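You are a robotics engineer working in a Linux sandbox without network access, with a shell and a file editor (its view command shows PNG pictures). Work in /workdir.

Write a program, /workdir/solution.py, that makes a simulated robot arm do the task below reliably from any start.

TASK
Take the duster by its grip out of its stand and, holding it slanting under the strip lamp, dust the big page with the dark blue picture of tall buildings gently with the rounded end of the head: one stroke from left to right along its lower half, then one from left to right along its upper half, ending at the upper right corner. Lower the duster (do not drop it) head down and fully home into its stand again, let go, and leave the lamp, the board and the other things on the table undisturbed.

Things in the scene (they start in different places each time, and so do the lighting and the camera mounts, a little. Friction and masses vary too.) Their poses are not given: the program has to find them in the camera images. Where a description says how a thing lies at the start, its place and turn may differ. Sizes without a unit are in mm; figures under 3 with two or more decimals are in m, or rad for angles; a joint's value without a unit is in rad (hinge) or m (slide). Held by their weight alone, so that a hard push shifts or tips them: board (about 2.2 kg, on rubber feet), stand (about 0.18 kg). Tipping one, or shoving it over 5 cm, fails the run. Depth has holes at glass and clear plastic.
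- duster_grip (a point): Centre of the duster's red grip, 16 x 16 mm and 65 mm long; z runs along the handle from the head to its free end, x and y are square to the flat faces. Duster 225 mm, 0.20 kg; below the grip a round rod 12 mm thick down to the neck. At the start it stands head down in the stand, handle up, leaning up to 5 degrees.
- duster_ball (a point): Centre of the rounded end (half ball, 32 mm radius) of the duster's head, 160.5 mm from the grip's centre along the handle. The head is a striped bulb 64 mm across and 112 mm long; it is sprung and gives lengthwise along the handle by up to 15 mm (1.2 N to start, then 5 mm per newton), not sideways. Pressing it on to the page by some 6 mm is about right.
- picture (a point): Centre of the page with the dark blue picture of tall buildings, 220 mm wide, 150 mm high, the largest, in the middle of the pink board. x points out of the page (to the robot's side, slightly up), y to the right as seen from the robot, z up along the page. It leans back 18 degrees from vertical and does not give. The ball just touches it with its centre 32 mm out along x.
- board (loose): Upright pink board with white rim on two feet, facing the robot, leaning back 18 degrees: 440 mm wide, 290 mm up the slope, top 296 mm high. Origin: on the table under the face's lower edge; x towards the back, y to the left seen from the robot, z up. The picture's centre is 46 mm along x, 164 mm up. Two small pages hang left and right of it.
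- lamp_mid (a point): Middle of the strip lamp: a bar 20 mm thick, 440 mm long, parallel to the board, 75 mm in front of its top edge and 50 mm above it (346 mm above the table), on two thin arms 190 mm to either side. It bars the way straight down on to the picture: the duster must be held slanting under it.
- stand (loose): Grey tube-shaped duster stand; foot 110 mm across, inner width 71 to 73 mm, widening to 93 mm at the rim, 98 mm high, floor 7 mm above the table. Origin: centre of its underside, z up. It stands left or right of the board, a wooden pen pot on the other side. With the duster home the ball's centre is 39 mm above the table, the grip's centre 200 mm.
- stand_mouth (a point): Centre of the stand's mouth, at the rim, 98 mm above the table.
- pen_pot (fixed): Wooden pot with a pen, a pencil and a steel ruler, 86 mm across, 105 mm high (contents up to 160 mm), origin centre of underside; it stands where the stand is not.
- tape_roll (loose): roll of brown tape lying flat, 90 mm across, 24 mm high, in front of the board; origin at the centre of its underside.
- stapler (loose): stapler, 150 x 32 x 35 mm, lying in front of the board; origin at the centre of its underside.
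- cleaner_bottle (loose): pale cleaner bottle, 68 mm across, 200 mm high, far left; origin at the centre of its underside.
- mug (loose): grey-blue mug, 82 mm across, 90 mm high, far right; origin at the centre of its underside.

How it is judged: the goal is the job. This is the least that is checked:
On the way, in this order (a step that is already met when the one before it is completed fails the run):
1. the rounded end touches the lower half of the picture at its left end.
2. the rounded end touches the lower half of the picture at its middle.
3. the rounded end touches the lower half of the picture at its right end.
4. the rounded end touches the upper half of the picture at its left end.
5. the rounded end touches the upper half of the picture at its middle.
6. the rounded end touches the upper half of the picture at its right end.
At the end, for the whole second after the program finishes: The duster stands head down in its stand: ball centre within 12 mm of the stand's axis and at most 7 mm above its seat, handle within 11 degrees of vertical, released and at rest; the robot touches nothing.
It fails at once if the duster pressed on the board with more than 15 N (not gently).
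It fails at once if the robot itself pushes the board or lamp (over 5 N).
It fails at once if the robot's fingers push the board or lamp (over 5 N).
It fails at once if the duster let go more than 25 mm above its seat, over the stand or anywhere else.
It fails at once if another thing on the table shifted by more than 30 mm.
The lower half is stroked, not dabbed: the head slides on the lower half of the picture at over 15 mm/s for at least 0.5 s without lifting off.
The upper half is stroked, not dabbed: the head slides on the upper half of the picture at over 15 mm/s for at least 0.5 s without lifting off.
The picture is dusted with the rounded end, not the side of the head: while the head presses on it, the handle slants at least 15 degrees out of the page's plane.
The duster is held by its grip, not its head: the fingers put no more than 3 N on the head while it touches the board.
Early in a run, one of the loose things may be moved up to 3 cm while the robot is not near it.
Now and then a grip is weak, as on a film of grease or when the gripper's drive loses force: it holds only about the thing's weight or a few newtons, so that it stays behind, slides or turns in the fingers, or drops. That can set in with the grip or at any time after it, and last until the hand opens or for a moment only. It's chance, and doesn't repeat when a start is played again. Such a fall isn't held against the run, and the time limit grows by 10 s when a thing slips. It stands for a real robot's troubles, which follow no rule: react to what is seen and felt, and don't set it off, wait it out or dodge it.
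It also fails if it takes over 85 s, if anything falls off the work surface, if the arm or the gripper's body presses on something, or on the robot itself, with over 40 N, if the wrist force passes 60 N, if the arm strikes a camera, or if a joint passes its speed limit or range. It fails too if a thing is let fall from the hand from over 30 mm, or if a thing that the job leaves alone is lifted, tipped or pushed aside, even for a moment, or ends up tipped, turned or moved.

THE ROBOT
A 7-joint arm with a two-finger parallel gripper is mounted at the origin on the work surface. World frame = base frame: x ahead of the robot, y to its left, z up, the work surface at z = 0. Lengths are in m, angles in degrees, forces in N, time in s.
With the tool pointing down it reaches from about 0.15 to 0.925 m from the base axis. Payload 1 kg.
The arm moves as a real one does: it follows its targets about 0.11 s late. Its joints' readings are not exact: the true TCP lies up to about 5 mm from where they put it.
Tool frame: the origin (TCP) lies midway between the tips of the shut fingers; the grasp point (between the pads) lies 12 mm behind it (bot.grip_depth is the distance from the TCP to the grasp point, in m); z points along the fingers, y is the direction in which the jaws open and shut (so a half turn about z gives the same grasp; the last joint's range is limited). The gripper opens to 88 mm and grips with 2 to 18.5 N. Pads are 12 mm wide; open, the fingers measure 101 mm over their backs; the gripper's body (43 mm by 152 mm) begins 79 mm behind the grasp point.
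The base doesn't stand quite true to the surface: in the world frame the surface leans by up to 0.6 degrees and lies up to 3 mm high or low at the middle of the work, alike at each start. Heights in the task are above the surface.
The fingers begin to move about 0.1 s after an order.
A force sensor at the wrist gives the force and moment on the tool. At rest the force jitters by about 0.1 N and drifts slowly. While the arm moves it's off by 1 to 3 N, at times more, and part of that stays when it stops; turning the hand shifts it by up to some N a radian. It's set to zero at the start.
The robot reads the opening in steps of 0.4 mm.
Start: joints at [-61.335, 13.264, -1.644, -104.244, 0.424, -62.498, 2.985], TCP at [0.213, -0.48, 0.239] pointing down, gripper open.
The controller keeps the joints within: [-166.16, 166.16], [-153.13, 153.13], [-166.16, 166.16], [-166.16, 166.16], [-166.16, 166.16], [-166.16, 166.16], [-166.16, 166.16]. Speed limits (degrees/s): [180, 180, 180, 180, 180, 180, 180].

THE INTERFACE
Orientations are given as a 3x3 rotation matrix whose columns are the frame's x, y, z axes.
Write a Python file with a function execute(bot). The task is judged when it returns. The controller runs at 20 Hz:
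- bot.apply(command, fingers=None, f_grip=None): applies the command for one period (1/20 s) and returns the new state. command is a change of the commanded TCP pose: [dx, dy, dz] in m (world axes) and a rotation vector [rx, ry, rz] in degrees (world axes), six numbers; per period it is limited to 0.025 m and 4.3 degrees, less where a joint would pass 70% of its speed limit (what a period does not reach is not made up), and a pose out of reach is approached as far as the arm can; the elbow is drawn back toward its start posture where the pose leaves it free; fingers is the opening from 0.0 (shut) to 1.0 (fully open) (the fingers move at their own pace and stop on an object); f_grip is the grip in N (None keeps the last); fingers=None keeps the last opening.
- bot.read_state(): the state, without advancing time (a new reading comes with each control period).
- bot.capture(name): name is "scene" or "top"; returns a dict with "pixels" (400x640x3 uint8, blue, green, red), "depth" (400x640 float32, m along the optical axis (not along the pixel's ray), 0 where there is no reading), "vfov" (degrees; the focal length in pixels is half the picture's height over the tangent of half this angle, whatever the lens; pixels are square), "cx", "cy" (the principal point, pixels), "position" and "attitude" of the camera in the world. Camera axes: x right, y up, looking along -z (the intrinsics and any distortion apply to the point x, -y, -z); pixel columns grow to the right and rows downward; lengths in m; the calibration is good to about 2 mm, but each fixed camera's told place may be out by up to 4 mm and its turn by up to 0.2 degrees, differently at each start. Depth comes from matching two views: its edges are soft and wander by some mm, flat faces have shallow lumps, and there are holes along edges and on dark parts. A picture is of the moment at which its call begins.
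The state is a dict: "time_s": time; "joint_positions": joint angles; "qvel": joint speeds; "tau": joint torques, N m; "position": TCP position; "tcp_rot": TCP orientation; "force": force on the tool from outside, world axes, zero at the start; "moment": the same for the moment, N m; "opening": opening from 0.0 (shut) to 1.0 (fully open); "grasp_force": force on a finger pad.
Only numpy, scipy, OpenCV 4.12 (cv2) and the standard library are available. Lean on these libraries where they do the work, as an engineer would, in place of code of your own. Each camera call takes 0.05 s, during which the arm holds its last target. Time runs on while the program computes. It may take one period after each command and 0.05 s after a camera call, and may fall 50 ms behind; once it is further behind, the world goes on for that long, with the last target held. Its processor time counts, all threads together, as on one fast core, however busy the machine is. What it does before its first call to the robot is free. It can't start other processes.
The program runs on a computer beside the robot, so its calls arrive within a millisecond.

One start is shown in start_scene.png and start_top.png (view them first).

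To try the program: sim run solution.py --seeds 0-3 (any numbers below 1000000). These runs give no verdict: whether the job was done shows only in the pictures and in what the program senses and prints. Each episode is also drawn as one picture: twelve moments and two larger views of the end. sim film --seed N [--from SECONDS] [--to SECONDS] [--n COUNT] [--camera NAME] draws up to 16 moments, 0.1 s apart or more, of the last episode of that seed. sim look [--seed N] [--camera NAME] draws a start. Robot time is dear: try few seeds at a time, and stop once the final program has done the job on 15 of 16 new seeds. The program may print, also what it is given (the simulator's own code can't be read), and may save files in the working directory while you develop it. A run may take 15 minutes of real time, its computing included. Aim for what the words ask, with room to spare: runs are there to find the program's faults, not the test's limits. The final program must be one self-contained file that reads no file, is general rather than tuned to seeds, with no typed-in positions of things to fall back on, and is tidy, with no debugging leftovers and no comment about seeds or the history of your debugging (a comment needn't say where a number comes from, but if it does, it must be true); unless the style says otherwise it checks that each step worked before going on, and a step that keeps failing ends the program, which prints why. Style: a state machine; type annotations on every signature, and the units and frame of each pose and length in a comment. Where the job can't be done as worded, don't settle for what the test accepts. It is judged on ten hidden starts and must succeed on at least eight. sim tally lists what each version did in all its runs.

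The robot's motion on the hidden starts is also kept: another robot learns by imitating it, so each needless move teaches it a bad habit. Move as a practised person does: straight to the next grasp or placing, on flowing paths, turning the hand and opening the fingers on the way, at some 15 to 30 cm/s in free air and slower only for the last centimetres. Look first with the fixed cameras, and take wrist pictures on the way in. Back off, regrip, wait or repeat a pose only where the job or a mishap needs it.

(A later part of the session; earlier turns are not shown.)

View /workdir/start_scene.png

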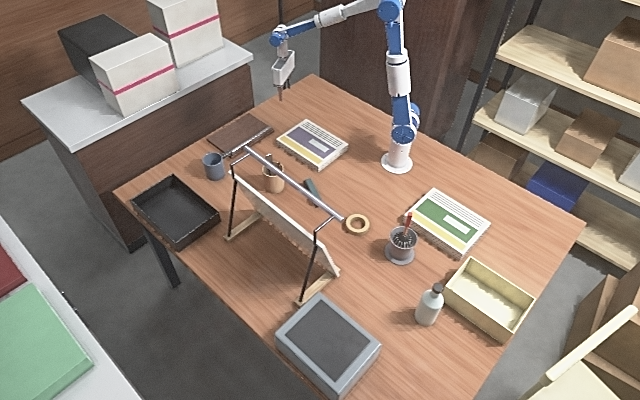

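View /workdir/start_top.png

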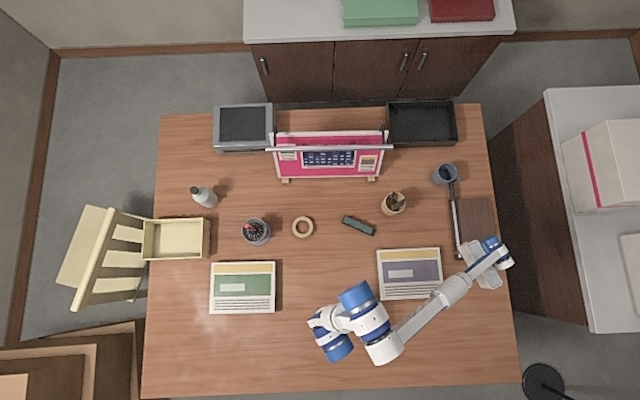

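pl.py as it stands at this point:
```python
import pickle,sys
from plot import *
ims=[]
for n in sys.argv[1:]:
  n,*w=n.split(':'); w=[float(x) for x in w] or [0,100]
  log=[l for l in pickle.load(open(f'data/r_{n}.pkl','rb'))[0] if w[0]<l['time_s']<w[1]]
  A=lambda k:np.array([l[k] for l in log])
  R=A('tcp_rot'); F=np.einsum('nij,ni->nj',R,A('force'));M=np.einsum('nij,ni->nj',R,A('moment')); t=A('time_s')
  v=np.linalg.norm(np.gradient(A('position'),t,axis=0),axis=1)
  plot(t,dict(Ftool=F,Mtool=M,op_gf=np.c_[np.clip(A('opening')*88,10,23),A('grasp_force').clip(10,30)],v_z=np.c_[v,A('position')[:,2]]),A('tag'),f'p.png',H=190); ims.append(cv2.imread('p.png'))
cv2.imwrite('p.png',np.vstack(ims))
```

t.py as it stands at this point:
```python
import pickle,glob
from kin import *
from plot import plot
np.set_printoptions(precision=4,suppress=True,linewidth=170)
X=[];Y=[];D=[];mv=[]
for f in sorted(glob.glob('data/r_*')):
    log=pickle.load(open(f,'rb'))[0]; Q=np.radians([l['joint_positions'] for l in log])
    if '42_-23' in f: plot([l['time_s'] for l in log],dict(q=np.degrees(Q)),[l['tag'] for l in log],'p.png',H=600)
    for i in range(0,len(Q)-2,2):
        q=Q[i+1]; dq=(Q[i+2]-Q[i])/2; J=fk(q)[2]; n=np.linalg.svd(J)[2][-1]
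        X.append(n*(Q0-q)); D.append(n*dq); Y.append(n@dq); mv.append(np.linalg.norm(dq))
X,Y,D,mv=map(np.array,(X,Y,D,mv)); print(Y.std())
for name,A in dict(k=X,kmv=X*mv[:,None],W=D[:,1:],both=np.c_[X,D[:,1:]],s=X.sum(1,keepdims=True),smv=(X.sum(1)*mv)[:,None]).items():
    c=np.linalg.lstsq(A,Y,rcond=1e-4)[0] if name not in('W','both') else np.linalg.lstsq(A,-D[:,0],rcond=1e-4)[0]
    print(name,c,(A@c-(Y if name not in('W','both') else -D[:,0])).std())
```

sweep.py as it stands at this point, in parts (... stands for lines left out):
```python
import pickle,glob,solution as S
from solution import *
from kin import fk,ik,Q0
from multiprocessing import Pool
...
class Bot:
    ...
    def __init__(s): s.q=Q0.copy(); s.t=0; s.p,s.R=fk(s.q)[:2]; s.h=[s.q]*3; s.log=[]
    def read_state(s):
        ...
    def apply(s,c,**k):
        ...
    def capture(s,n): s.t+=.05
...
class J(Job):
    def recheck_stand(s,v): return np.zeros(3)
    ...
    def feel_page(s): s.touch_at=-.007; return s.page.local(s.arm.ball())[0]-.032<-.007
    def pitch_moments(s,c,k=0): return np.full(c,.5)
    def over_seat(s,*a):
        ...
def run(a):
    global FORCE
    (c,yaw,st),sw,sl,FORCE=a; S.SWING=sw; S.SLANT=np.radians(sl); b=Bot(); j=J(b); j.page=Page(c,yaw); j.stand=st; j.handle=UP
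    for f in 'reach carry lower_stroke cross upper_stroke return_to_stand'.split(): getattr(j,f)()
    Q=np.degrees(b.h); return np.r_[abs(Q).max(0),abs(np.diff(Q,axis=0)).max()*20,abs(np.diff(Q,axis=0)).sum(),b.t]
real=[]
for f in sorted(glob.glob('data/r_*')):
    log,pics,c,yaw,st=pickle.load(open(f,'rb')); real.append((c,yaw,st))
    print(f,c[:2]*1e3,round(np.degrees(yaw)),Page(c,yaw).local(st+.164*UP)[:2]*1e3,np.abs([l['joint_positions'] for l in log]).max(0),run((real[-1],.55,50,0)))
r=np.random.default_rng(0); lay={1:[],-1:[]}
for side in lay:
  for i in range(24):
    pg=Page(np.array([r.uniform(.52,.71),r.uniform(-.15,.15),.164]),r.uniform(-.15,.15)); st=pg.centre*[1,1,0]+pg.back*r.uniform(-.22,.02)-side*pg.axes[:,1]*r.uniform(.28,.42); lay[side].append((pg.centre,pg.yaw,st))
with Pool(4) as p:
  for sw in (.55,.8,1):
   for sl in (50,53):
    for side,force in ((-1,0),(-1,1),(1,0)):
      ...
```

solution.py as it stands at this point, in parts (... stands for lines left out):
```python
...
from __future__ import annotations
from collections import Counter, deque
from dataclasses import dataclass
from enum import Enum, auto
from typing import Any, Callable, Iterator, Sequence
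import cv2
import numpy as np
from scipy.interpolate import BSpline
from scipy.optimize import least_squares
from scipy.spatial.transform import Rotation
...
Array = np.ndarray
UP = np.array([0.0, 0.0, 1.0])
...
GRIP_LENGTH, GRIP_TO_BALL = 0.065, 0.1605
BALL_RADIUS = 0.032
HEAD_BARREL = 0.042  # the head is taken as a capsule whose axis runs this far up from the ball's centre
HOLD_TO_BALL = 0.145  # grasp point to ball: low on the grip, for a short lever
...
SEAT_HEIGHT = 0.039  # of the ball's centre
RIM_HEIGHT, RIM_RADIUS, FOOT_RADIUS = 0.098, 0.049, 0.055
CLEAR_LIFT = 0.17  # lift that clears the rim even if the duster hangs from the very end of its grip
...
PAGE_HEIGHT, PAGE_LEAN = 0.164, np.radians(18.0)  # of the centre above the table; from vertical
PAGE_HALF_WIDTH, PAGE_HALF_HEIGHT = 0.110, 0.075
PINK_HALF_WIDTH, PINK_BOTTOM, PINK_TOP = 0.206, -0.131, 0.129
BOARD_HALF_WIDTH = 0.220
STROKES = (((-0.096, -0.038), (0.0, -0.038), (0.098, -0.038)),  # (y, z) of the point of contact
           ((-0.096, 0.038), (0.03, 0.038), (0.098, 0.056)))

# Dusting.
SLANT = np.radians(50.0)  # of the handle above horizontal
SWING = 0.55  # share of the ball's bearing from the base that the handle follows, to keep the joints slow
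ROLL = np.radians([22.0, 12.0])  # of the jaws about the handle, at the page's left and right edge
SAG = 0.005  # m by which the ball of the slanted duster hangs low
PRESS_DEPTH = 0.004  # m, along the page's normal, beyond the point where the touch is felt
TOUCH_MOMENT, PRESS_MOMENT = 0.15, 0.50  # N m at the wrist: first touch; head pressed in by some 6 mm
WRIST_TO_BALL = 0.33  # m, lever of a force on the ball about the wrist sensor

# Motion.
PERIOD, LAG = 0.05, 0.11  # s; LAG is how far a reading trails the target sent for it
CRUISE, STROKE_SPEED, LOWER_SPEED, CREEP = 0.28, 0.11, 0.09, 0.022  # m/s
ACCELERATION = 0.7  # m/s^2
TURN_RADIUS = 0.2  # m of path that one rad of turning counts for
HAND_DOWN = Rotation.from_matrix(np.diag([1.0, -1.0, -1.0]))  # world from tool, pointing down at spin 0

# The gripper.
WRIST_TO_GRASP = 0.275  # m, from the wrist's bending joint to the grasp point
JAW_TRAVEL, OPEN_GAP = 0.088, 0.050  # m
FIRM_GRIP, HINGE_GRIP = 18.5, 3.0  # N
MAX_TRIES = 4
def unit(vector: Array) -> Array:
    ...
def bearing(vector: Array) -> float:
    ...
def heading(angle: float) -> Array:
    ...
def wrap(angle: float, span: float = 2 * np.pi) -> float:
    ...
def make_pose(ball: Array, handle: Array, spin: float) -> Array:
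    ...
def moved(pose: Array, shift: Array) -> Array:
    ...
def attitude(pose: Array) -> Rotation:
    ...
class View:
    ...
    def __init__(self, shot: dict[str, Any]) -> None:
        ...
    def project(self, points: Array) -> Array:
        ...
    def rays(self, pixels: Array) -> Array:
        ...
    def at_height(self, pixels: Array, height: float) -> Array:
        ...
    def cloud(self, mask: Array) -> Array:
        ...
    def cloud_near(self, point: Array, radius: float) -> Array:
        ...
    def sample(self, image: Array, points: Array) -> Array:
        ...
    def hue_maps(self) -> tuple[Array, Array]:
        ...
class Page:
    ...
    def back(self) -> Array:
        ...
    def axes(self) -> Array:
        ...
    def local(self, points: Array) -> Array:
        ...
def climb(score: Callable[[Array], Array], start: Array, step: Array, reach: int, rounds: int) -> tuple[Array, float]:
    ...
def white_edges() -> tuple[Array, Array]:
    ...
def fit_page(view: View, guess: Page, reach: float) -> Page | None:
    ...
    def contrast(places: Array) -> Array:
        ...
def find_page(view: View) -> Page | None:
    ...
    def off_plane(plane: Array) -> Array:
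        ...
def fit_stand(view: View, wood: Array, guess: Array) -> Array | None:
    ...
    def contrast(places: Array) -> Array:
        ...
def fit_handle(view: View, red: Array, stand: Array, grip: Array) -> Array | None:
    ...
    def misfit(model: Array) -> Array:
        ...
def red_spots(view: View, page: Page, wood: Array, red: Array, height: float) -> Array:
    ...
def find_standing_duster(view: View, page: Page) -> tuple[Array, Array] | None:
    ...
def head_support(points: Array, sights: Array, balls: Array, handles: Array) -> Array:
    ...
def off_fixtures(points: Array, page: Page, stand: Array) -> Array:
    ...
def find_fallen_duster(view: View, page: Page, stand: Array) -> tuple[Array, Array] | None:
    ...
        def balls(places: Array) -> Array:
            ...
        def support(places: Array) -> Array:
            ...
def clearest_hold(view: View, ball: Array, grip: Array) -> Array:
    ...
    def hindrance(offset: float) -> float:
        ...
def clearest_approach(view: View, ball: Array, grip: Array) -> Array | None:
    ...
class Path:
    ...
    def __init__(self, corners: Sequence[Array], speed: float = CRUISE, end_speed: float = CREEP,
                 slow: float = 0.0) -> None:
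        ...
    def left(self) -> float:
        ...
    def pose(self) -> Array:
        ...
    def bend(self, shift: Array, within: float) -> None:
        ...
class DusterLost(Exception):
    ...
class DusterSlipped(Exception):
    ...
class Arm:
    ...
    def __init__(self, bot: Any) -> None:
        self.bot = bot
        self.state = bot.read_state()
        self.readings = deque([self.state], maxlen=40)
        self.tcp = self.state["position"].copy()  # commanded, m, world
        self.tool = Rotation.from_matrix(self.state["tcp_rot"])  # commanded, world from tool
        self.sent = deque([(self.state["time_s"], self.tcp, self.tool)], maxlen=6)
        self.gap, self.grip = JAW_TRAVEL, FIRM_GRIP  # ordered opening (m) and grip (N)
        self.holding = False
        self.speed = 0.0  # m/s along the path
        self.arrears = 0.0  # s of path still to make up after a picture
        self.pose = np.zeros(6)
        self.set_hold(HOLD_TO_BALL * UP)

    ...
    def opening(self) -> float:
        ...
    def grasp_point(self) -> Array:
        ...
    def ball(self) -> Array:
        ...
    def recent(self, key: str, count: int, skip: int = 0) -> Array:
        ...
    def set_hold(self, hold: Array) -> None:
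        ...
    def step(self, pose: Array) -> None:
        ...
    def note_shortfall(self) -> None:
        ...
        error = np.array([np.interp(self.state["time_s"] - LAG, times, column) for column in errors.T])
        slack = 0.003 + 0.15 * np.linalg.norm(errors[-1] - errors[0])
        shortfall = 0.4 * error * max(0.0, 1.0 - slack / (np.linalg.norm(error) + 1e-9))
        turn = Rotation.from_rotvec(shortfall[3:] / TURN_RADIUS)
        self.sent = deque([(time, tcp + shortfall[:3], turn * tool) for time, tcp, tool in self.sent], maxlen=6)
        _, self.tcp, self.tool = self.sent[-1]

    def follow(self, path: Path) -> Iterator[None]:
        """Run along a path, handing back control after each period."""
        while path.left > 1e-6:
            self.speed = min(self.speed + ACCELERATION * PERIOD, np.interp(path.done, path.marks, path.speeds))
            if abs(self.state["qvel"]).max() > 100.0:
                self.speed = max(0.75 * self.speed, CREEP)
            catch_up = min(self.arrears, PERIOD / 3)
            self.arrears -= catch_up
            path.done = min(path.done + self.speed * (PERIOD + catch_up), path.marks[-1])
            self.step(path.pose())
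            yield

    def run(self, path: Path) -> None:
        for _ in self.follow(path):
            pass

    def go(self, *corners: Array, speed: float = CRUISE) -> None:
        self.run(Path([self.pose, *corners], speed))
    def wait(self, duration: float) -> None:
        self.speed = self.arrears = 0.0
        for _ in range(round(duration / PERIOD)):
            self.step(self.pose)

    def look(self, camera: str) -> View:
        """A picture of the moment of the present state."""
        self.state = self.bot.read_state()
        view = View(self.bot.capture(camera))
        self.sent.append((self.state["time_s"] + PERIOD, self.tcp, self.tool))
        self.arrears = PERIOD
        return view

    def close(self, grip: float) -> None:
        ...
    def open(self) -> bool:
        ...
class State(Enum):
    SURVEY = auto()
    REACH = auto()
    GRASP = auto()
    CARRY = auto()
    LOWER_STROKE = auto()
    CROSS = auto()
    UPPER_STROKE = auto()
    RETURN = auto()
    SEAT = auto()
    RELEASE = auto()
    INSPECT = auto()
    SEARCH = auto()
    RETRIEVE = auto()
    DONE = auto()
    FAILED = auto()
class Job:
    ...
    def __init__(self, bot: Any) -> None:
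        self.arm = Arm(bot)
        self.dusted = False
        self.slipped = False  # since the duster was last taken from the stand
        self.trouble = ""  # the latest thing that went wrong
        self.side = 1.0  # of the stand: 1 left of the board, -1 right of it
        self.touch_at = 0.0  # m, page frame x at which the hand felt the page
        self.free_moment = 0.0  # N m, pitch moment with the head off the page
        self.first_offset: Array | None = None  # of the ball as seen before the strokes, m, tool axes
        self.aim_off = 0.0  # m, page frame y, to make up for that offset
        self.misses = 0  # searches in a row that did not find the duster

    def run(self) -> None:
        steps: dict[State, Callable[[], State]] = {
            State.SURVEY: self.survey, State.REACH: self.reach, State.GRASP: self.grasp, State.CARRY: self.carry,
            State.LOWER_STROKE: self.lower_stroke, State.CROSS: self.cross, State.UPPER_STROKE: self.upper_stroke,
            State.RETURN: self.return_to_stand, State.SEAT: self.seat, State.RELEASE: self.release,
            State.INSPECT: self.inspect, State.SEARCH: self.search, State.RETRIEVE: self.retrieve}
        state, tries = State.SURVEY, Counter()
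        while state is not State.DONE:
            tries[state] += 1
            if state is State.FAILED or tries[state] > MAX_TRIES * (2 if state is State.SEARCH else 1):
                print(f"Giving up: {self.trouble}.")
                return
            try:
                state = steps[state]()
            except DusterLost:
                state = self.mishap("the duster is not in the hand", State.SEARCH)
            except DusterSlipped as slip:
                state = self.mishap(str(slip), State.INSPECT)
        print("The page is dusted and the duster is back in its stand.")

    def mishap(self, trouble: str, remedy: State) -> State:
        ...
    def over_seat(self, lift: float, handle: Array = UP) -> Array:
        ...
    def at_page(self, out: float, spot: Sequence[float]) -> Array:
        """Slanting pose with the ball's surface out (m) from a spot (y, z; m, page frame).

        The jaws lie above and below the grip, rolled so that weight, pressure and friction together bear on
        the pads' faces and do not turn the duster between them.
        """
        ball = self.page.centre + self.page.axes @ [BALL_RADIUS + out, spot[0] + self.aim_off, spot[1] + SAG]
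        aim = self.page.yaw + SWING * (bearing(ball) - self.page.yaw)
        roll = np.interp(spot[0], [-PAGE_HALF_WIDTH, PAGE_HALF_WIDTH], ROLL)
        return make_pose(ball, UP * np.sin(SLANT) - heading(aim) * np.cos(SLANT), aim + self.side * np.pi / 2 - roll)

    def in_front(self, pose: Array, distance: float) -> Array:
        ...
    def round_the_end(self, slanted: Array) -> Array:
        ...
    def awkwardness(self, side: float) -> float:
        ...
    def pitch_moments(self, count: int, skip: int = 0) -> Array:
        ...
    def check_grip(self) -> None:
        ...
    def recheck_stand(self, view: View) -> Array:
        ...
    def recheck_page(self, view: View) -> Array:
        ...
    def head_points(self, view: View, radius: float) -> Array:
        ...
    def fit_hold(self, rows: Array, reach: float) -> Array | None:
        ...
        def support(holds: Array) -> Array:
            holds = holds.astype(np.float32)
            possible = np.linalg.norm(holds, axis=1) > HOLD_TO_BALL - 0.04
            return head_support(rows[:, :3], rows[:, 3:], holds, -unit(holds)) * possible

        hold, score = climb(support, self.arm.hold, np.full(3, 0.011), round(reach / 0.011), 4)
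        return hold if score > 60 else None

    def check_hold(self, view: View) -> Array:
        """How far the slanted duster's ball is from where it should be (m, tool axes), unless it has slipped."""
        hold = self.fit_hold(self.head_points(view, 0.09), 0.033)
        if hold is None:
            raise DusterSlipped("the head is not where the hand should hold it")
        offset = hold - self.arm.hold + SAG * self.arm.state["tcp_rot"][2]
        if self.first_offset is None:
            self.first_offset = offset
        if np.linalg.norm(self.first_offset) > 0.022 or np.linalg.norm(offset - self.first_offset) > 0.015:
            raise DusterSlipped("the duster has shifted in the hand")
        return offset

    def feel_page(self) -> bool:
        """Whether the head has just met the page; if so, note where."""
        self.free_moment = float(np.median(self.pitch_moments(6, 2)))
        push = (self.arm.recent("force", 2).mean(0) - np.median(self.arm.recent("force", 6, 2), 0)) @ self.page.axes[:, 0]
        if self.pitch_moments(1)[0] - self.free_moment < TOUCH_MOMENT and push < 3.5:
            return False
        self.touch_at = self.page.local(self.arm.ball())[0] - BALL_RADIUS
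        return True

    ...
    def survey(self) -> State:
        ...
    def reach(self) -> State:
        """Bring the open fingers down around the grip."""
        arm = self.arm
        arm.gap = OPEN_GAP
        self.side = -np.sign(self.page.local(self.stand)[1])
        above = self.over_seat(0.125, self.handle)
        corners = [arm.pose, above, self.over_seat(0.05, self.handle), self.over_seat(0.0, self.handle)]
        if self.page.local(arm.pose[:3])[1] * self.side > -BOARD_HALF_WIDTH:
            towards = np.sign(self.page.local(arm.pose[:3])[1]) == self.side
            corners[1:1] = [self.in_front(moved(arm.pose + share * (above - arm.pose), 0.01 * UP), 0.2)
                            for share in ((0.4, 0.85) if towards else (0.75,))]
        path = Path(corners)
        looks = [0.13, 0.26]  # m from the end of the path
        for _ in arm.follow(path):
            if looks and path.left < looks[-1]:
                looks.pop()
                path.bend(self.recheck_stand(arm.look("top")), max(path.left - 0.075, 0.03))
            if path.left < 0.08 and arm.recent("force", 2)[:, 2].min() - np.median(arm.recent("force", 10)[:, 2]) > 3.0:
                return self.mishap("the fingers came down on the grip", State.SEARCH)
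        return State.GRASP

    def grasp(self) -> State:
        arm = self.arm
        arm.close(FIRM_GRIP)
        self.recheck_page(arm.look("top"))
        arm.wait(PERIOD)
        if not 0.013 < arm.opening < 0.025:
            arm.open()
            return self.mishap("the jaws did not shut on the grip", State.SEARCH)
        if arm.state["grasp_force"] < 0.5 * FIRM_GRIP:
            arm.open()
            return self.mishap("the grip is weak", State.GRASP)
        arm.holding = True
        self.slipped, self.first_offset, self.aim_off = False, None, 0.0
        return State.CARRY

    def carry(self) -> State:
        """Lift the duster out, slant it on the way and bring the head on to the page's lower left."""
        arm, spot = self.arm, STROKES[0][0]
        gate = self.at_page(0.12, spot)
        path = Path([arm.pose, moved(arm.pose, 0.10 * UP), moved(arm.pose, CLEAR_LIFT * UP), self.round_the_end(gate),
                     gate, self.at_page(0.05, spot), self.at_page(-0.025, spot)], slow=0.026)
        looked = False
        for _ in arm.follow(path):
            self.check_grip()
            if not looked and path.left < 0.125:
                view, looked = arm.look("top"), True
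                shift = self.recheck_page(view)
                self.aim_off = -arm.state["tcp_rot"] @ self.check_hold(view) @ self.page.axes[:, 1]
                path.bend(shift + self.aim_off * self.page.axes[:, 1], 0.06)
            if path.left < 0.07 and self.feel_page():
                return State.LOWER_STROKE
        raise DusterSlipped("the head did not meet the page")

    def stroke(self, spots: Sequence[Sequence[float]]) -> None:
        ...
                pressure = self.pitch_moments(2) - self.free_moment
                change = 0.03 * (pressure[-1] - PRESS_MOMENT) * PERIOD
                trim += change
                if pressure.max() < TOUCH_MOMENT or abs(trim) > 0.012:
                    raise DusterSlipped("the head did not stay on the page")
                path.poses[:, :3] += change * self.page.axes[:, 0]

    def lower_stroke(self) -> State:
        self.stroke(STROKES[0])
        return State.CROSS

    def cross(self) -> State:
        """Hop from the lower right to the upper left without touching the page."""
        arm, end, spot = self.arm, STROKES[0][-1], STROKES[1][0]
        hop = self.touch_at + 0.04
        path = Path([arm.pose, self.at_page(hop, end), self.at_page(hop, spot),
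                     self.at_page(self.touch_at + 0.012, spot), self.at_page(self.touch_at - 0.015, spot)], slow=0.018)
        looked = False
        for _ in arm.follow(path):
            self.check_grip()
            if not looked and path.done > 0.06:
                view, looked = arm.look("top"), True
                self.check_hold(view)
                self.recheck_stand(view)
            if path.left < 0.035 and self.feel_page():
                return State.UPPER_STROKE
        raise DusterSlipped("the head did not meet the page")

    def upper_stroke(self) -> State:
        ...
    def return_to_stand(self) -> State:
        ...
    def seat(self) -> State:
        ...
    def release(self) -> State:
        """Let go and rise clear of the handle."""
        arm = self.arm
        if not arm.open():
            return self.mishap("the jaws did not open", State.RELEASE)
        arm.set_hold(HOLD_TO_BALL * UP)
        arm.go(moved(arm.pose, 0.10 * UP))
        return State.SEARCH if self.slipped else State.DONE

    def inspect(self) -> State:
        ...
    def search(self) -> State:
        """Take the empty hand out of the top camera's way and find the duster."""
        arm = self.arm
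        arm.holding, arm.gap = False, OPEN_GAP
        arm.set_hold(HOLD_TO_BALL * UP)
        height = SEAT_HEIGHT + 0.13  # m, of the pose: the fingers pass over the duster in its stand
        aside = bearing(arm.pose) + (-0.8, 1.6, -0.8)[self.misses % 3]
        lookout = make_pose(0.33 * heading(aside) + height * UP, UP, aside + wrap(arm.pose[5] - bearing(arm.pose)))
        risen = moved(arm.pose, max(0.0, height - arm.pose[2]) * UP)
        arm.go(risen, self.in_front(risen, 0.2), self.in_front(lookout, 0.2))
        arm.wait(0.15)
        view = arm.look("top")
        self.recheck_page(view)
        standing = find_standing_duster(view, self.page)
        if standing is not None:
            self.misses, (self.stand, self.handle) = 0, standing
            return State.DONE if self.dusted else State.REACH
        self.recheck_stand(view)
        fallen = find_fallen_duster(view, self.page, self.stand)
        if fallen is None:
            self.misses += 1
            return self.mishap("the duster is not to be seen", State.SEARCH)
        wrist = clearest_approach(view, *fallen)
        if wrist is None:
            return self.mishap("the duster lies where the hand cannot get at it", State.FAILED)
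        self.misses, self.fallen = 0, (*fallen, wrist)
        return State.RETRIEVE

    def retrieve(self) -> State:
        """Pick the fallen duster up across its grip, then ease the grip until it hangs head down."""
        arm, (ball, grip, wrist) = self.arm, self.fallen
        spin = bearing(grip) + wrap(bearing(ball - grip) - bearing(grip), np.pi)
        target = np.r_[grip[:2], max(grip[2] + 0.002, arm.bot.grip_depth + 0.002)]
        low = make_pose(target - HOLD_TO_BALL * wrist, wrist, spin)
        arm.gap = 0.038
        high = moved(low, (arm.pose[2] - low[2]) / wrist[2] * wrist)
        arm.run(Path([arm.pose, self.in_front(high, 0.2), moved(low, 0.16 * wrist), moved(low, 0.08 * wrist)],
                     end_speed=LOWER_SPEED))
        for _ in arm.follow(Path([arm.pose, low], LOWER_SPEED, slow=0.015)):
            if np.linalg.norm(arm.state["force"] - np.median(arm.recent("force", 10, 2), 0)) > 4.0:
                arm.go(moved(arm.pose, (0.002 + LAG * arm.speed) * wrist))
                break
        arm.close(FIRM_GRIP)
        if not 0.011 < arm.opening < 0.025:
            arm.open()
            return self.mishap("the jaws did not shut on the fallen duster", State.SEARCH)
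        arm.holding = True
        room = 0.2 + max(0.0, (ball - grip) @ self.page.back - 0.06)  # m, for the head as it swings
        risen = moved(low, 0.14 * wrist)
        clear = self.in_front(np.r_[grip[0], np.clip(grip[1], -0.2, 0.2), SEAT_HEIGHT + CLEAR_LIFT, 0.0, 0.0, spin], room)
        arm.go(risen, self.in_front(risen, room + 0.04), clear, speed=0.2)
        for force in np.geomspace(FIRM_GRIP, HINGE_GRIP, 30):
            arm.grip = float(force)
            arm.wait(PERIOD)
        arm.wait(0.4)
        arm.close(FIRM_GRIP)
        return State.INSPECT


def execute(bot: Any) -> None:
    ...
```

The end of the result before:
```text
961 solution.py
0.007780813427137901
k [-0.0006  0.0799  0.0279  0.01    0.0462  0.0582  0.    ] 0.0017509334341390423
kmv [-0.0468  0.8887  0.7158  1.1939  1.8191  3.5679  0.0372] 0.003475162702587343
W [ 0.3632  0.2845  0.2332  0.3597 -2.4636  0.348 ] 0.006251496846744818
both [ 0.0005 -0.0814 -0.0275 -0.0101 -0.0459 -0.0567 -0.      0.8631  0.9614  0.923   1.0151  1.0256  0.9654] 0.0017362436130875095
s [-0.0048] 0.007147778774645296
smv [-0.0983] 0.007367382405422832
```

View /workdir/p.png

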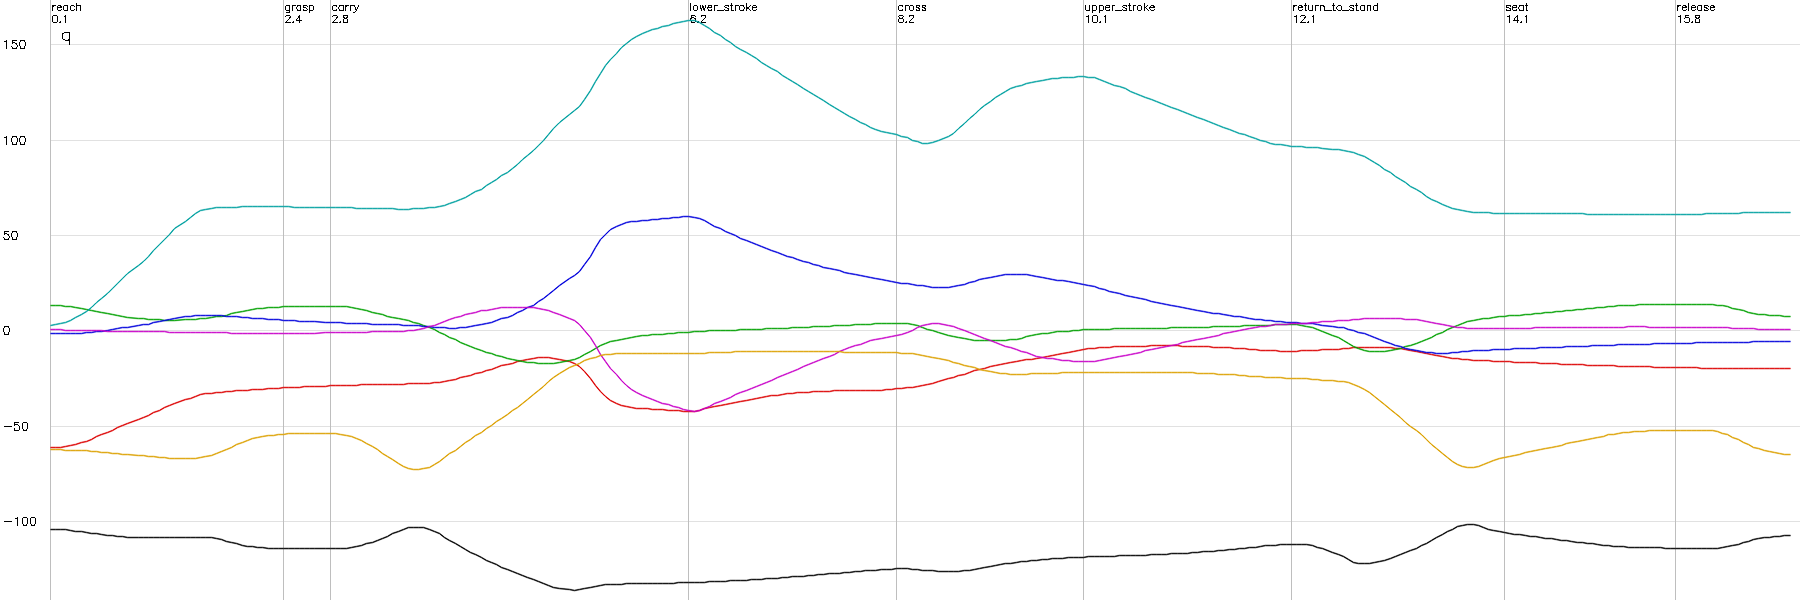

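```bash
cd /workdir; sed -i 's/s.R,K,it=2)/s.R,1.,np.array([0,.07,.03,.02,.045,.055,0]),it=2)/; s/st=pg.centre\*\[1,1,0\].*; lay/st=np.array([r.uniform(.36,.57),side*max(r.uniform(.23,.44),side*pg.centre[1]+.24),0]); lay/; s/((-1,0),(-1,1),(1,0))/((-1,0),(1,0))/; s/(.55,.8,1)/(.55,.75,.9,1)/; s/range(24)/range(32)/' sweep.py; OMP_NUM_THREADS=1 OPENBLAS_NUM_THREADS=1 python3 sweep.py
```

```text
data/r_36_30.pkl [579.  82.] 5 [ 191. -239.] [ 61.  29.  26. 143.  39.  72.  71.] [  61.   29.   28.  144.   35.   72.   72.   65. 1174.   16.]
data/r_42_-23.pkl [712.  -1.] 2 [285. 219.] [ 61.  17.  60. 136.  42.  73. 163.] [  61.   15.   50.  135.   41.   73.  159.   76. 1149.   14.]
data/r_44_-28.pkl [697. -52.] -2 [240. 240.] [ 61.  18.  48. 135.  38.  73. 157.] [  61.   16.   48.  135.   37.   73.  156.   73. 1152.   14.]
data/r_44_32.pkl [661.   7.] -6 [ 236. -287.] [ 61.  20.  27. 136.  46.  73.  70.] [  61.   20.   29.  137.   47.   74.   70.   59. 1197.   16.]
data/r_45_41.pkl [544. -86.] -2 [ 105. -491.] [ 61.  33.  41. 146.  37.  76.  84.] [  61.   33.   42.  146.   37.   76.   83.   64. 1423.   18.]
data/r_48_28.pkl [550. -79.] -6 [ 104. -347.] [ 61.  32.  31. 146.  33.  73.  77.] [  61.   32.   32.  146.   32.   74.   76.   56. 1219.   16.]
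data/r_49_-42.pkl [605. -43.] -5 [ 84. 389.] [ 61.  30.  48. 142.  21.  77. 130.] [  61.   28.   45.  142.   21.   78.  130.   68. 1230.   14.]
data/r_54_32.pkl [692. -55.] -2 [ 156. -368.] [ 61.  25.  27. 134.  27.  76.  94.] [  61.   25.   28.  134.   27.   77.   93.   85. 1272.   17.]
0.55 50 -1 0 [ 61.  39.  91. 145.  60.  81. 184.  95.] 1220.0 14.3 q7>160: 3
0.55 50 1 0 [ 61.  39.  48. 148.  58.  80. 126. 109.] 1319.0 16.9 q7>160: 0
0.55 53 -1 0 [ 61.  36.  76. 143.  44.  82. 174.  91.] 1145.0 14.3 q7>160: 4
0.55 53 1 0 [ 61.  37.  43. 145.  43.  80. 117.  89.] 1229.0 16.8 q7>160: 0
0.75 50 -1 0 [ 61.  37.  84. 145.  52.  82. 171. 102.] 1137.0 14.4 q7>160: 2
0.75 50 1 0 [ 61.  39.  40. 147.  49.  80. 105.  85.] 1205.0 16.9 q7>160: 0
0.75 53 -1 0 [ 61.  35.  61. 143.  35.  82. 158.  89.] 1078.0 14.3 q7>160: 0
0.75 53 1 0 [ 61.  37.  37. 145.  32.  80. 100.  81.] 1143.0 16.9 q7>160: 0
0.9 50 -1 0 [ 61.  37.  67. 145.  40.  82. 156. 100.] 1086.0 14.4 q7>160: 0
0.9 50 1 0 [ 61.  39.  38. 148.  35.  80.  86.  85.] 1126.0 17.0 q7>160: 0
0.9 53 -1 0 [ 61.  35.  51. 143.  32.  82. 142.  89.] 1035.0 14.4 q7>160: 0
0.9 53 1 0 [ 61.  36.  35. 145.  30.  80.  85.  82.] 1085.0 16.9 q7>160: 0
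1 50 -1 0 [ 61.  37.  55. 145.  39.  82. 144.  94.] 1078.0 14.5 q7>160: 0
1 50 1 0 [ 61.  38.  37. 148.  36.  80.  73.  86.] 1092.0 17.0 q7>160: 0
1 53 -1 0 [ 61.  35.  51. 143.  34.  82. 132.  93.] 1022.0 14.4 q7>160: 0
1 53 1 0 [ 61.  36.  34. 145.  31.  80.  75.  82.] 1058.0 17.0 q7>160: 0
```

```bash
cd /workdir; python3 - <<'E'
s=open('solution.py').read()
def rep(a,b):
    global s
    assert s.count(a)==1,a
    s=s.replace(a,b)
rep("SLANT = np.radians(50.0)","SLANT = np.radians(52.0)")
rep("SWING = 0.55  # share of the ball's bearing from the base that the handle follows, to keep the joints slow","SWING = 0.9  # share of the ball's bearing from the base that the handle follows, to spare the wrist joints")
rep("ROLL = np.radians([22.0, 12.0])  # of the jaws about the handle, at the page's left and right edge","ROLL, ROLL_PER_SWING = np.radians(16.0), 0.6  # of the jaws about the handle: square to the page, and per rad off it")
rep("roll = np.interp(spot[0], [-PAGE_HALF_WIDTH, PAGE_HALF_WIDTH], ROLL)","roll = ROLL + ROLL_PER_SWING * (aim - self.page.yaw)")
rep("TOUCH_MOMENT, PRESS_MOMENT = 0.15, 0.50","TOUCH_MOMENT, PRESS_MOMENT = 0.15, 0.54")
rep('''self.at_page(-0.025, spot)], slow=0.026)
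        looked = False
        for _ in arm.follow(path):
            self.check_grip()
            if not looked and path.left < 0.125:
                view, looked = arm.look("top"), True
                shift = self.recheck_page(view)
                self.aim_off = -arm.state["tcp_rot"] @ self.check_hold(view) @ self.page.axes[:, 1]
                path.bend(shift + self.aim_off * self.page.axes[:, 1], 0.06)
            if path.left < 0.07 and self.feel_page():
''','''self.at_page(-0.03, spot)], slow=0.028)
        looks = [0.075, 0.135]  # m from the end of the path
        for _ in arm.follow(path):
            self.check_grip()
            if looks and path.left < looks[-1]:
                looks.pop()
                view = arm.look("top")
                shift = self.recheck_page(view)
                if self.first_offset is None:
                    self.aim_off = -arm.state["tcp_rot"] @ self.check_hold(view) @ self.page.axes[:, 1]
                    shift += self.aim_off * self.page.axes[:, 1]
                path.bend(shift, max(0.6 * (path.left - 0.03), 0.02))
            if path.left < 0.075 and self.feel_page():
''')
open('solution.py','w').write(s)
E
sed -i 's/(.55,.75,.9,1)/(.9,)/; s/(50,53)/(52,)/; s/range(32)/range(60)/' sweep.py; OMP_NUM_THREADS=1 OPENBLAS_NUM_THREADS=1 python3 sweep.py | tail -2; python3 mk.py; sim run dev.py --seeds 15-22 | grep -v drawn
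```

```text
0.9 52 -1 0 [ 61.  40.  54. 145.  35.  80. 149.  92.] 1022.0 14.1 q7>160: 0
0.9 52 1 0 [ 61.  37.  37. 146.  32.  81.  97.  84.] 1105.0 16.8 q7>160: 0
seed 15: ran (18.15 s)
  peaks (forces smoothed over 0.04 s; joint_speed as a share of its limit): {'wrist_N': 3.71, 'joint_speed': 0.41}
  printed:
    The page is dusted and the duster is back in its stand.
    key 42_-23 fault None lean 1.2 | gap 21.1 | page@carry [22. 16.  0.] | hold [3. 6. 1.] | touch -6.2 | hold [3. 6. 6.] | touch -6.7 | hold [4. 6. 4.] | seat [ 0.6 -0.9 -2.8] | clear lamp 0.030 return_to_stand board 0.112 return_to_stand qmax [ 61.  16.  37. 133.  26.  73. 140.]
seed 16: ran (18.3 s)
  peaks (forces smoothed over 0.04 s; joint_speed as a share of its limit): {'wrist_N': 3.61, 'joint_speed': 0.37}
  printed:
    The page is dusted and the duster is back in its stand.
    key 44_-28 fault None lean 0.8 | page@grasp [-6.  5.  0.] | gap 19.6 | hold [6. 6. 1.] | touch -7.9 | hold [6. 4. 1.] | touch -7.5 | hold [ 3.  4. -1.] | seat [ 0.6 -1.  -2.8] | clear lamp 0.029 return_to_stand board 0.113 carry qmax [ 61.  18.  31. 133.  21.  73. 134.]
seed 17: ran (22.65 s)
  peaks (forces smoothed over 0.04 s; joint_speed as a share of its limit): {'wrist_N': 3.73, 'joint_speed': 0.29}
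  printed:
    The page is dusted and the duster is back in its stand.
    key 45_41 fault None lean 1.0 | page@grasp [1. 5. 0.] | gap 21.5 | hold [-1. -8. -4.] | touch -11.6 | hold [ -3. -11.  -3.] | touch -11.9 | hold [  0. -11.  -3.] | seat [ 0.4 -0.1 -2.9] | clear lamp 0.024 return_to_stand board 0.102 carry qmax [ 61.  32.  37. 144.  31.  76.  73.]
seed 18: ran (21.05 s)
  peaks (forces smoothed over 0.04 s; joint_speed as a share of its limit): {'wrist_N': 3.68, 'joint_speed': 0.31}
  printed:
    The page is dusted and the duster is back in its stand.
    key 51_27 fault None lean 0.4 | page@grasp [ 0. -5.  0.] | gap 21.1 | hold [-3. -7.  1.] | touch -7.7 | hold [-4. -1. -1.] | touch -8.1 | hold [-1. -7.  3.] | seat [ 0.7  0.1 -2.7] | clear lamp 0.028 return_to_stand board 0.097 release qmax [ 61.  23.  25. 139.  19.  74.  70.]
seed 19: ran (43.35 s)
  peaks (forces smoothed over 0.04 s; joint_speed as a share of its limit): {'wrist_N': 4.24, 'joint_speed': 0.35}
  printed:
    14.8 s: the duster has shifted in the hand; going to INSPECT.
    The page is dusted and the duster is back in its stand.
    key 37_40 fault None lean 1.0 | page@grasp [19. 13.  0.] | gap 20.0 | hold [-1. -1. -1.] | touch -6.7 | hold [12. -3. -1.] | touch -8.2 | hold [15. -4.  0.] | hold [10. -6.  3.] | seat [-0.5 -0.6 -6.1] | gap 16.6 | hold [-3. -4. -1.] | touch -4.5 | hold [-1. -4.  3.] | touch -4.8 | hold [ 3. -3.  3.] | seat [ 0.4  0.  -0.6] | clear lamp 0.030 upper_stroke board 0.071 inspect qmax [ 61.  34.  32. 142.  31.  78.  68.]
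seed 20: ran (20.5 s)
  peaks (forces smoothed over 0.04 s; joint_speed as a share of its limit): {'wrist_N': 3.67, 'joint_speed': 0.3}
  printed:
    The page is dusted and the duster is back in its stand.
    key 41_22 fault None lean 0.8 | gap 16.6 | hold [-1. -3. -3.] | touch -6.9 | hold [ 0. -6. -1.] | touch -7.5 | hold [ 7. -4.  1.] | seat [ 1.3 -2.  -2.9] | clear lamp 0.029 return_to_stand board 0.097 release qmax [ 61.  27.  24. 141.  17.  72.  73.]
seed 21: ran (20.65 s)
  peaks (forces smoothed over 0.04 s; joint_speed as a share of its limit): {'wrist_N': 3.85, 'joint_speed': 0.33}
  printed:
    The page is dusted and the duster is back in its stand.
    key 51_28 fault None lean 0.5 | page@grasp [ 16. -26.   0.] | gap 20.7 | hold [-6. -4.  1.] | touch -4.6 | hold [-4. -4.  0.] | touch -5.3 | hold [-8. -6.  0.] | seat [ 0.9  1.6 -2.7] | clear lamp 0.030 return_to_stand board 0.106 carry qmax [ 61.  21.  26. 131.  17.  74.  69.]
seed 22: ran (22.65 s)
  peaks (forces smoothed over 0.04 s; joint_speed as a share of its limit): {'wrist_N': 3.67, 'joint_speed': 0.3}
  printed:
    The page is dusted and the duster is back in its stand.
    key 50_44 fault None lean 0.6 | page@grasp [ 18. -11.   0.] | gap 20.0 | hold [-3. -3.  0.] | touch -9.2 | hold [-4. -7.  0.] | touch -8.8 | hold [-1. -8.  1.] | seat [ 0.6  0.3 -2.5] | clear lamp 0.027 upper_stroke board 0.108 carry qmax [ 61.  29.  29. 134.  24.  78.  80.]
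8 run
```

```bash
cd /workdir; python3 pl.py 37_40:4:20 42_-23
```

View /workdir/p.png

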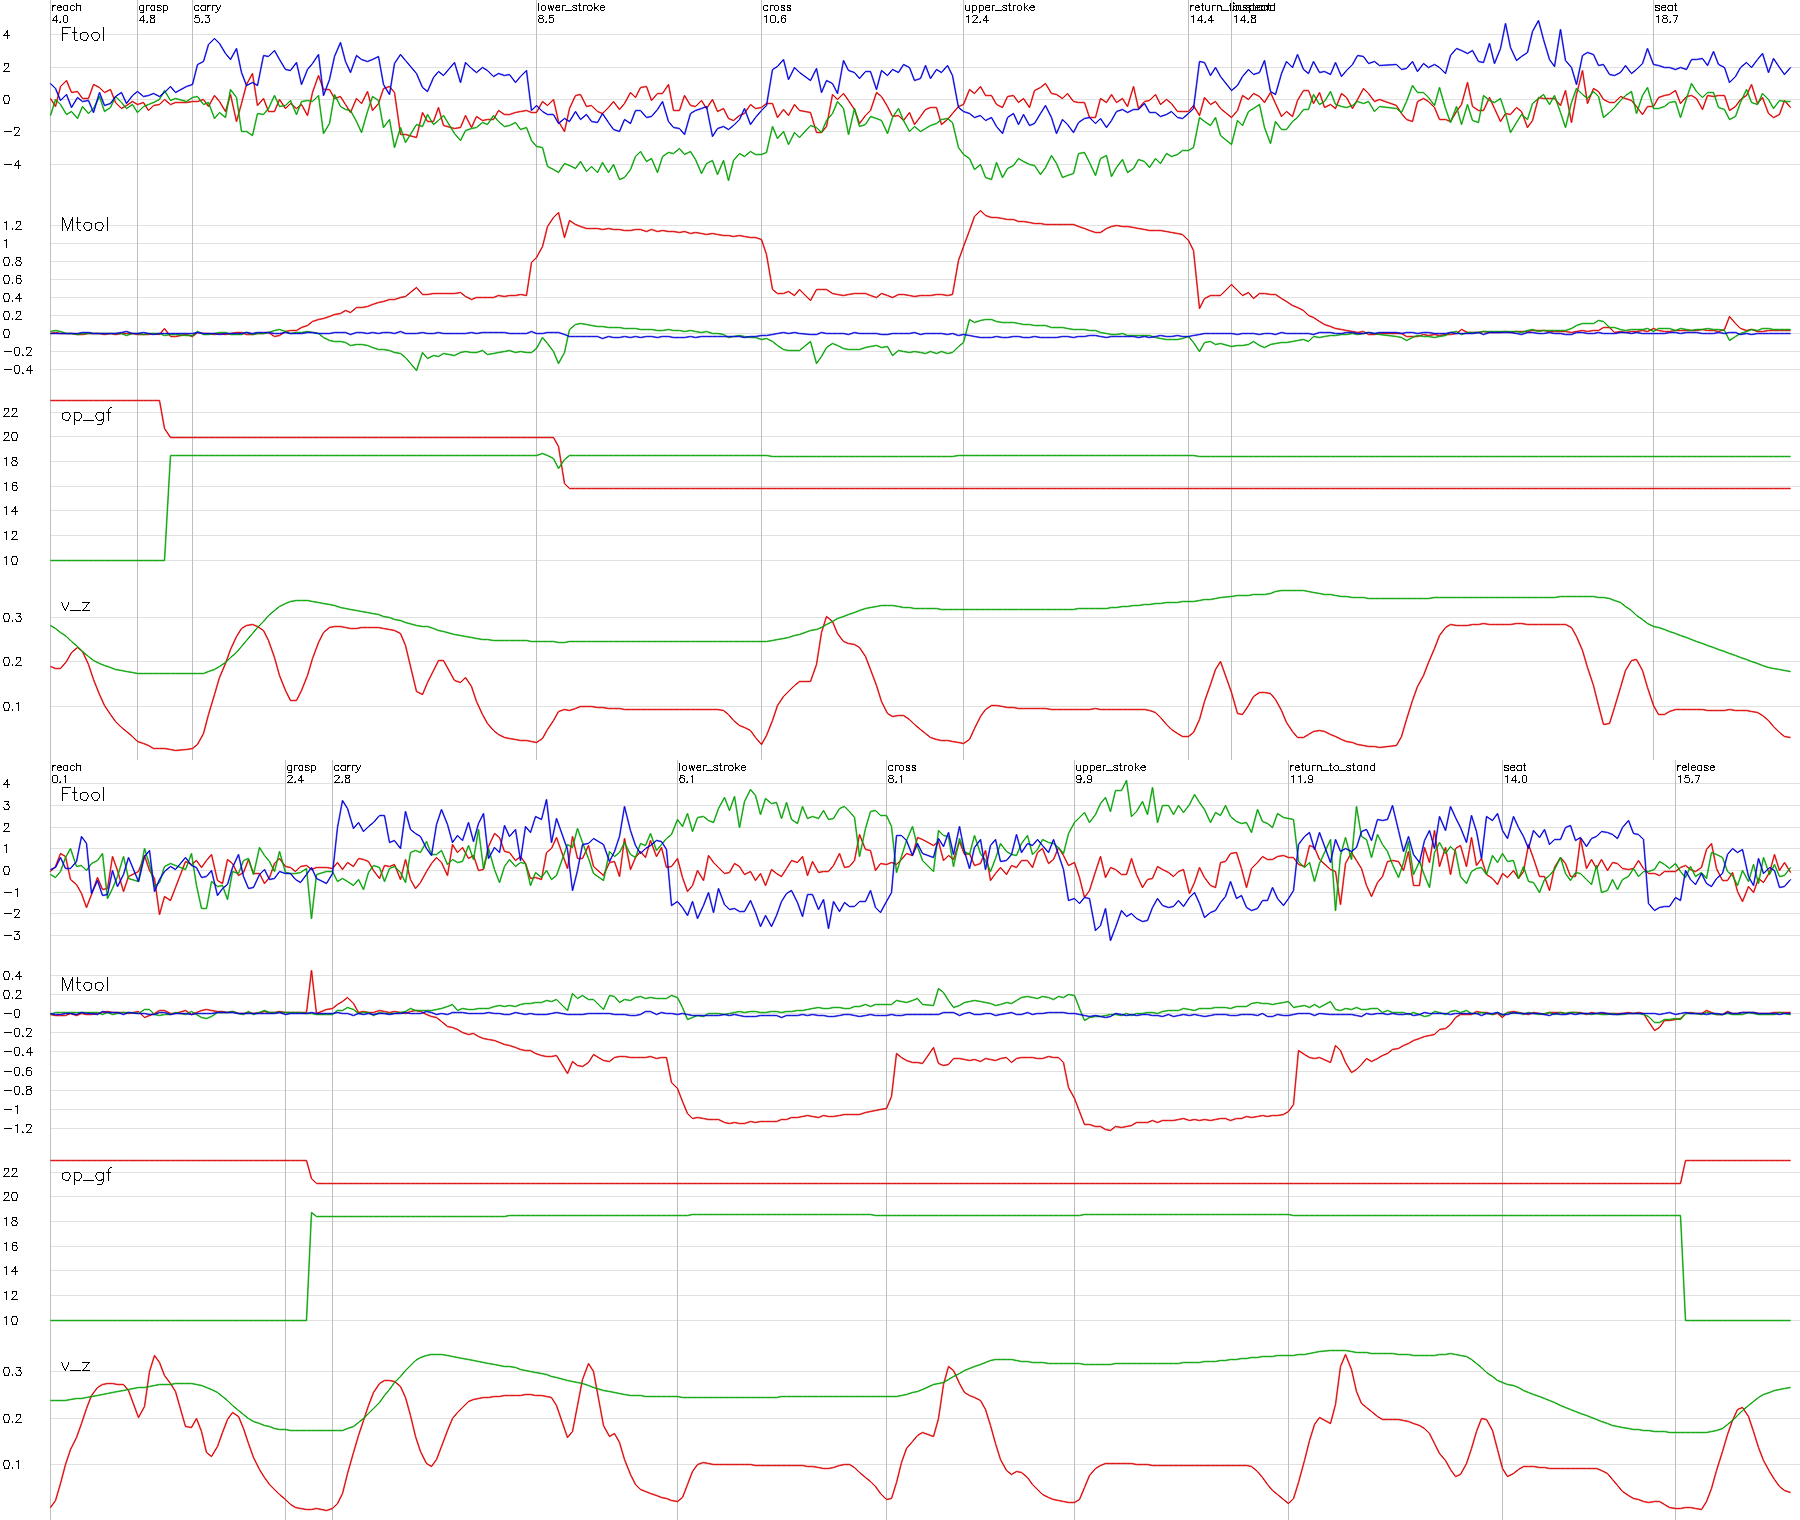

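```bash
cd /workdir; python3 - <<'E'
s=open('solution.py').read()
def rep(a,b):
    global s
    assert s.count(a)==1,a
    s=s.replace(a,b)
def between(a,b,new):
    global s
    i=s.index(a); j=s.index(b,i); s=s[:i]+new+s[j:]
between("    def follow(","    def run(self, path",'''    def follow(self, path: Path, looks: Sequence[float] = ()) -> Iterator[View | None]:
        """Run along a path, handing back control after each period.

        At each distance in looks (m from the path's end) it hands back a top picture too. A picture holds the
        target for a period, so the steps before and after it are longer and the hand keeps its pace.
        """
        looks, view = sorted(looks), None
        while path.left > 1e-6:
            self.speed = min(self.speed + ACCELERATION * PERIOD, np.interp(path.done, path.marks, path.speeds))
            if abs(self.state["qvel"]).max() > JOINT_SPEED:
                self.speed = max(0.75 * self.speed, CREEP)
            due = bool(looks) and path.left - self.speed * PERIOD < looks[-1]
            periods = 1.0 + 0.5 * due + 0.5 * (view is not None)
            path.done = min(path.done + self.speed * PERIOD * periods, path.marks[-1])
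            self.step(path.pose())
            view = self.look("top") if due else None
            if due:
                looks.pop()
            yield view

''')
rep("        self.arrears = 0.0  # s of path still to make up after a picture\n","")
rep("self.speed = self.arrears = 0.0","self.speed = 0.0")
rep("        self.arrears = PERIOD\n","")
rep("ACCELERATION = 0.7  # m/s^2\n","ACCELERATION = 0.7  # m/s^2\nJOINT_SPEED = 100.0  # degrees/s, above which the hand slows down\n")
rep('''        looks = [0.13, 0.26]  # m from the end of the path
        for _ in arm.follow(path):
            if looks and path.left < looks[-1]:
                looks.pop()
                path.bend(self.recheck_stand(arm.look("top")), max(path.left - 0.075, 0.03))
''','''        for view in arm.follow(path, looks=(0.26, 0.13)):
            if view:
                path.bend(self.recheck_stand(view), max(path.left - 0.075, 0.03))
''')
between("        looks = [0.075, 0.135]","            if path.left < 0.075 and",'''        for view in arm.follow(path, looks=(0.135, 0.075)):
            self.check_grip()
            if view:
                shift = self.recheck_page(view)
                if self.offset is None:
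                    shift += self.check_hold(view, 0.022)
                path.bend(shift, max(0.6 * (path.left - 0.03), 0.02))
''')
between("        looked = False\n        for _ in arm.follow(path):\n            self.check_grip()\n            if not looked and path.done","            if path.left < 0.035",'''        for view in arm.follow(path, looks=(path.left - 0.06,)):
            self.check_grip()
            if view:
                path.bend(self.check_hold(view, 0.02), 0.08)
                self.recheck_stand(view)
''')
between("        for _ in arm.follow(path):\n            if not self.dusted and","                askew -=",'''        for view in arm.follow(path, looks=(path.left - 0.055,)):
            if view:
                self.check_hold(view, 0.016)
                askew = self.offset[0]  # m, along the pads, the one way the duster can turn
''')
between("    def check_hold(","    def feel_page",'''    def check_hold(self, view: View, slack: float) -> Array:
        """See that the ball has shifted in the hand by less than slack (m); the change of aim (m, world)."""
        hold = self.fit_hold(self.head_points(view, 0.09), 0.033)
        if hold is None:
            raise DusterSlipped("the head is not where the hand should hold it")
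        tool, right = self.arm.state["tcp_rot"], self.page.axes[:, 1]
        offset = hold - self.arm.hold + SAG * UP @ tool
        if np.linalg.norm(offset if self.offset is None else offset - self.offset) > slack:
            raise DusterSlipped("the duster has shifted in the hand")
        change = -tool @ offset @ right - self.aim_off
        self.offset, self.aim_off = offset, self.aim_off + change
        return change * right

''')
rep("self.first_offset: Array | None = None  # of the ball as seen before the strokes, m, tool axes","self.offset: Array | None = None  # of the ball from its proper place as last seen, m, tool axes")
rep("self.first_offset,","self.offset,")
rep("        arm.go(moved(arm.pose, 0.10 * UP))\n","        arm.go(moved(arm.pose, (SEAT_HEIGHT + 0.085 - arm.pose[2]) * UP))\n")
rep("arm.go(risen, self.in_front(risen, 0.2), self.in_front(lookout, 0.2))","arm.go((arm.pose + risen) / 2, risen, self.in_front(risen, 0.2), self.in_front(lookout, 0.2))")
between("        arm.close(FIRM_GRIP)\n        if not 0.011","        for force in np.geomspace",'''        arm.close(FIRM_GRIP)
        risen = moved(low, 0.14 * wrist)
        if not 0.011 < arm.opening < 0.025:
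            arm.open()
            arm.go(risen, self.in_front(risen, 0.2))
            return self.mishap("the jaws did not shut on the fallen duster", State.SEARCH)
        arm.holding = True
        room = 0.2 + max(0.0, (ball - grip) @ self.page.back - 0.06)  # m, for the head as it swings
        clear = np.r_[grip[0], np.clip(grip[1], -0.2, 0.2), SEAT_HEIGHT + CLEAR_LIFT, 0.0, 0.0, spin]
        arm.go(risen, self.in_front(risen, room + 0.04), self.in_front(clear, room), speed=0.2)
''')
open('solution.py','w').write(s)
E
cat > t.py <<'E'
import pickle,glob,solution as S
from solution import *
np.set_printoptions(precision=2,suppress=True,linewidth=170)
sc=[]; old=S.climb
def cl(*a):
    r=old(*a); sc.append(round(r[1],2)); return r
S.climb=cl
for f in sorted(glob.glob('data/r_*')):
    log,pics,c,yaw,st=pickle.load(open(f,'rb')); pg=Page(c,yaw); out=[]
    for tag,prev in (('lower_stroke','carry'),('upper_stroke','cross')):
        i=[k for k,l in enumerate(log) if l['tag']==tag][0]; ax=lambda L:np.array([l['force']@l['tcp_rot'][:,2] for l in L]); pm=lambda L:np.array([l['moment']@unit(np.cross(UP,l['tcp_rot'][:,2])) for l in L])
        m=pm(log[i+5:i+38])-pm(log[i-9:i-3]).mean(); out+=[ax(log[i-9:i-3]).mean()-ax(log[i+5:i+38]).mean(),m[0],m.min(),m.max()]
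    sc.clear(); v=View(pics[0][3]); p=find_page(v); find_standing_duster(v,p); a=list(sc); b=[];h=[]
    for tag,n,s,shot in pics:
        v=View(shot)
        if tag=='reach': r=fit_stand(v,v.hue_maps()[0],st); b.append((sc[-1],None if r is None else round(np.linalg.norm(r-st)*1e3)))
        if tag in('carry','cross','return_to_stand'):
            R=s['tcp_rot']; g=s['position']-.0115*R[:,2]; P=off_fixtures(v.cloud_near(g+R[:,2]*.125,.09),pg,st)
            h.append(round(old(lambda H:head_support((P-g)@R,unit(v.origin-P)@R,H,-unit(H)),UP*.145,np.full(3,.011),3,4)[1]))
    print(f[7:-4],np.array(out),a,b[:2],h[:4])
E
python3 t.py
```

```text
36_30 [2.46 0.6  0.5  0.6  2.76 0.58 0.53 0.61] [0.65, 0.38] [(0.04, None), (0.41, 3)] [207, 204, 201]
37_40 [2.74 0.59 0.56 0.65 2.73 0.63 0.58 0.67] [0.51, 0.37] [(0.01, None), (0.43, 3)] [198, 200, 202, 184]
41_22 [2.79 0.63 0.56 0.63 2.32 0.64 0.58 0.66] [0.72, 0.41] [(0.32, 3), (0.26, 3)] [197, 200, 179, 171]
42_-23 [2.86 0.55 0.53 0.62 2.95 0.62 0.57 0.67] [0.56, 0.28] [(0.28, 0), (0.29, 1)] [129, 126, 118, 89]
44_-28 [2.78 0.6  0.56 0.62 2.59 0.59 0.54 0.64] [0.74, 0.35] [(0.35, 0), (0.38, 1)] [126, 145, 124, 120]
44_32 [2.49 0.58 0.44 0.58 2.34 0.59 0.48 0.59] [0.74, 0.39] [(0.11, None), (0.38, 1)] [158, 165, 152]
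45_41 [2.72 0.61 0.54 0.62 2.27 0.66 0.56 0.66] [0.62, 0.3] [(0.18, None), (0.36, 1)] [228, 230, 181, 192]
48_28 [2.71 0.51 0.5  0.53 2.77 0.57 0.54 0.59] [0.71, 0.37] [(0.12, None), (0.41, 1)] [191, 182, 187]
49_-42 [2.66 0.54 0.51 0.58 2.46 0.56 0.54 0.58] [0.68, 0.34] [(0.34, 0), (0.34, 0)] [188, 165, 186]
50_44 [2.64 0.63 0.53 0.65 2.75 0.59 0.56 0.63] [0.72, 0.36] [(0.02, None), (0.32, 1)] [166, 161, 137, 121]
51_27 [2.71 0.58 0.53 0.62 2.46 0.62 0.57 0.65] [0.7, 0.4] [(0.15, None), (0.47, 2)] [176, 183, 144, 149]
51_28 [2.31 0.62 0.48 0.62 3.01 0.65 0.51 0.65] [0.48, 0.27] [(0.12, None), (0.21, None)] [134, 149, 131, 135]
54_32 [2.75 0.54 0.5  0.58 3.1  0.55 0.55 0.58] [0.61, 0.28] [(0.17, None), (0.22, None)] [179, 163, 189]
```

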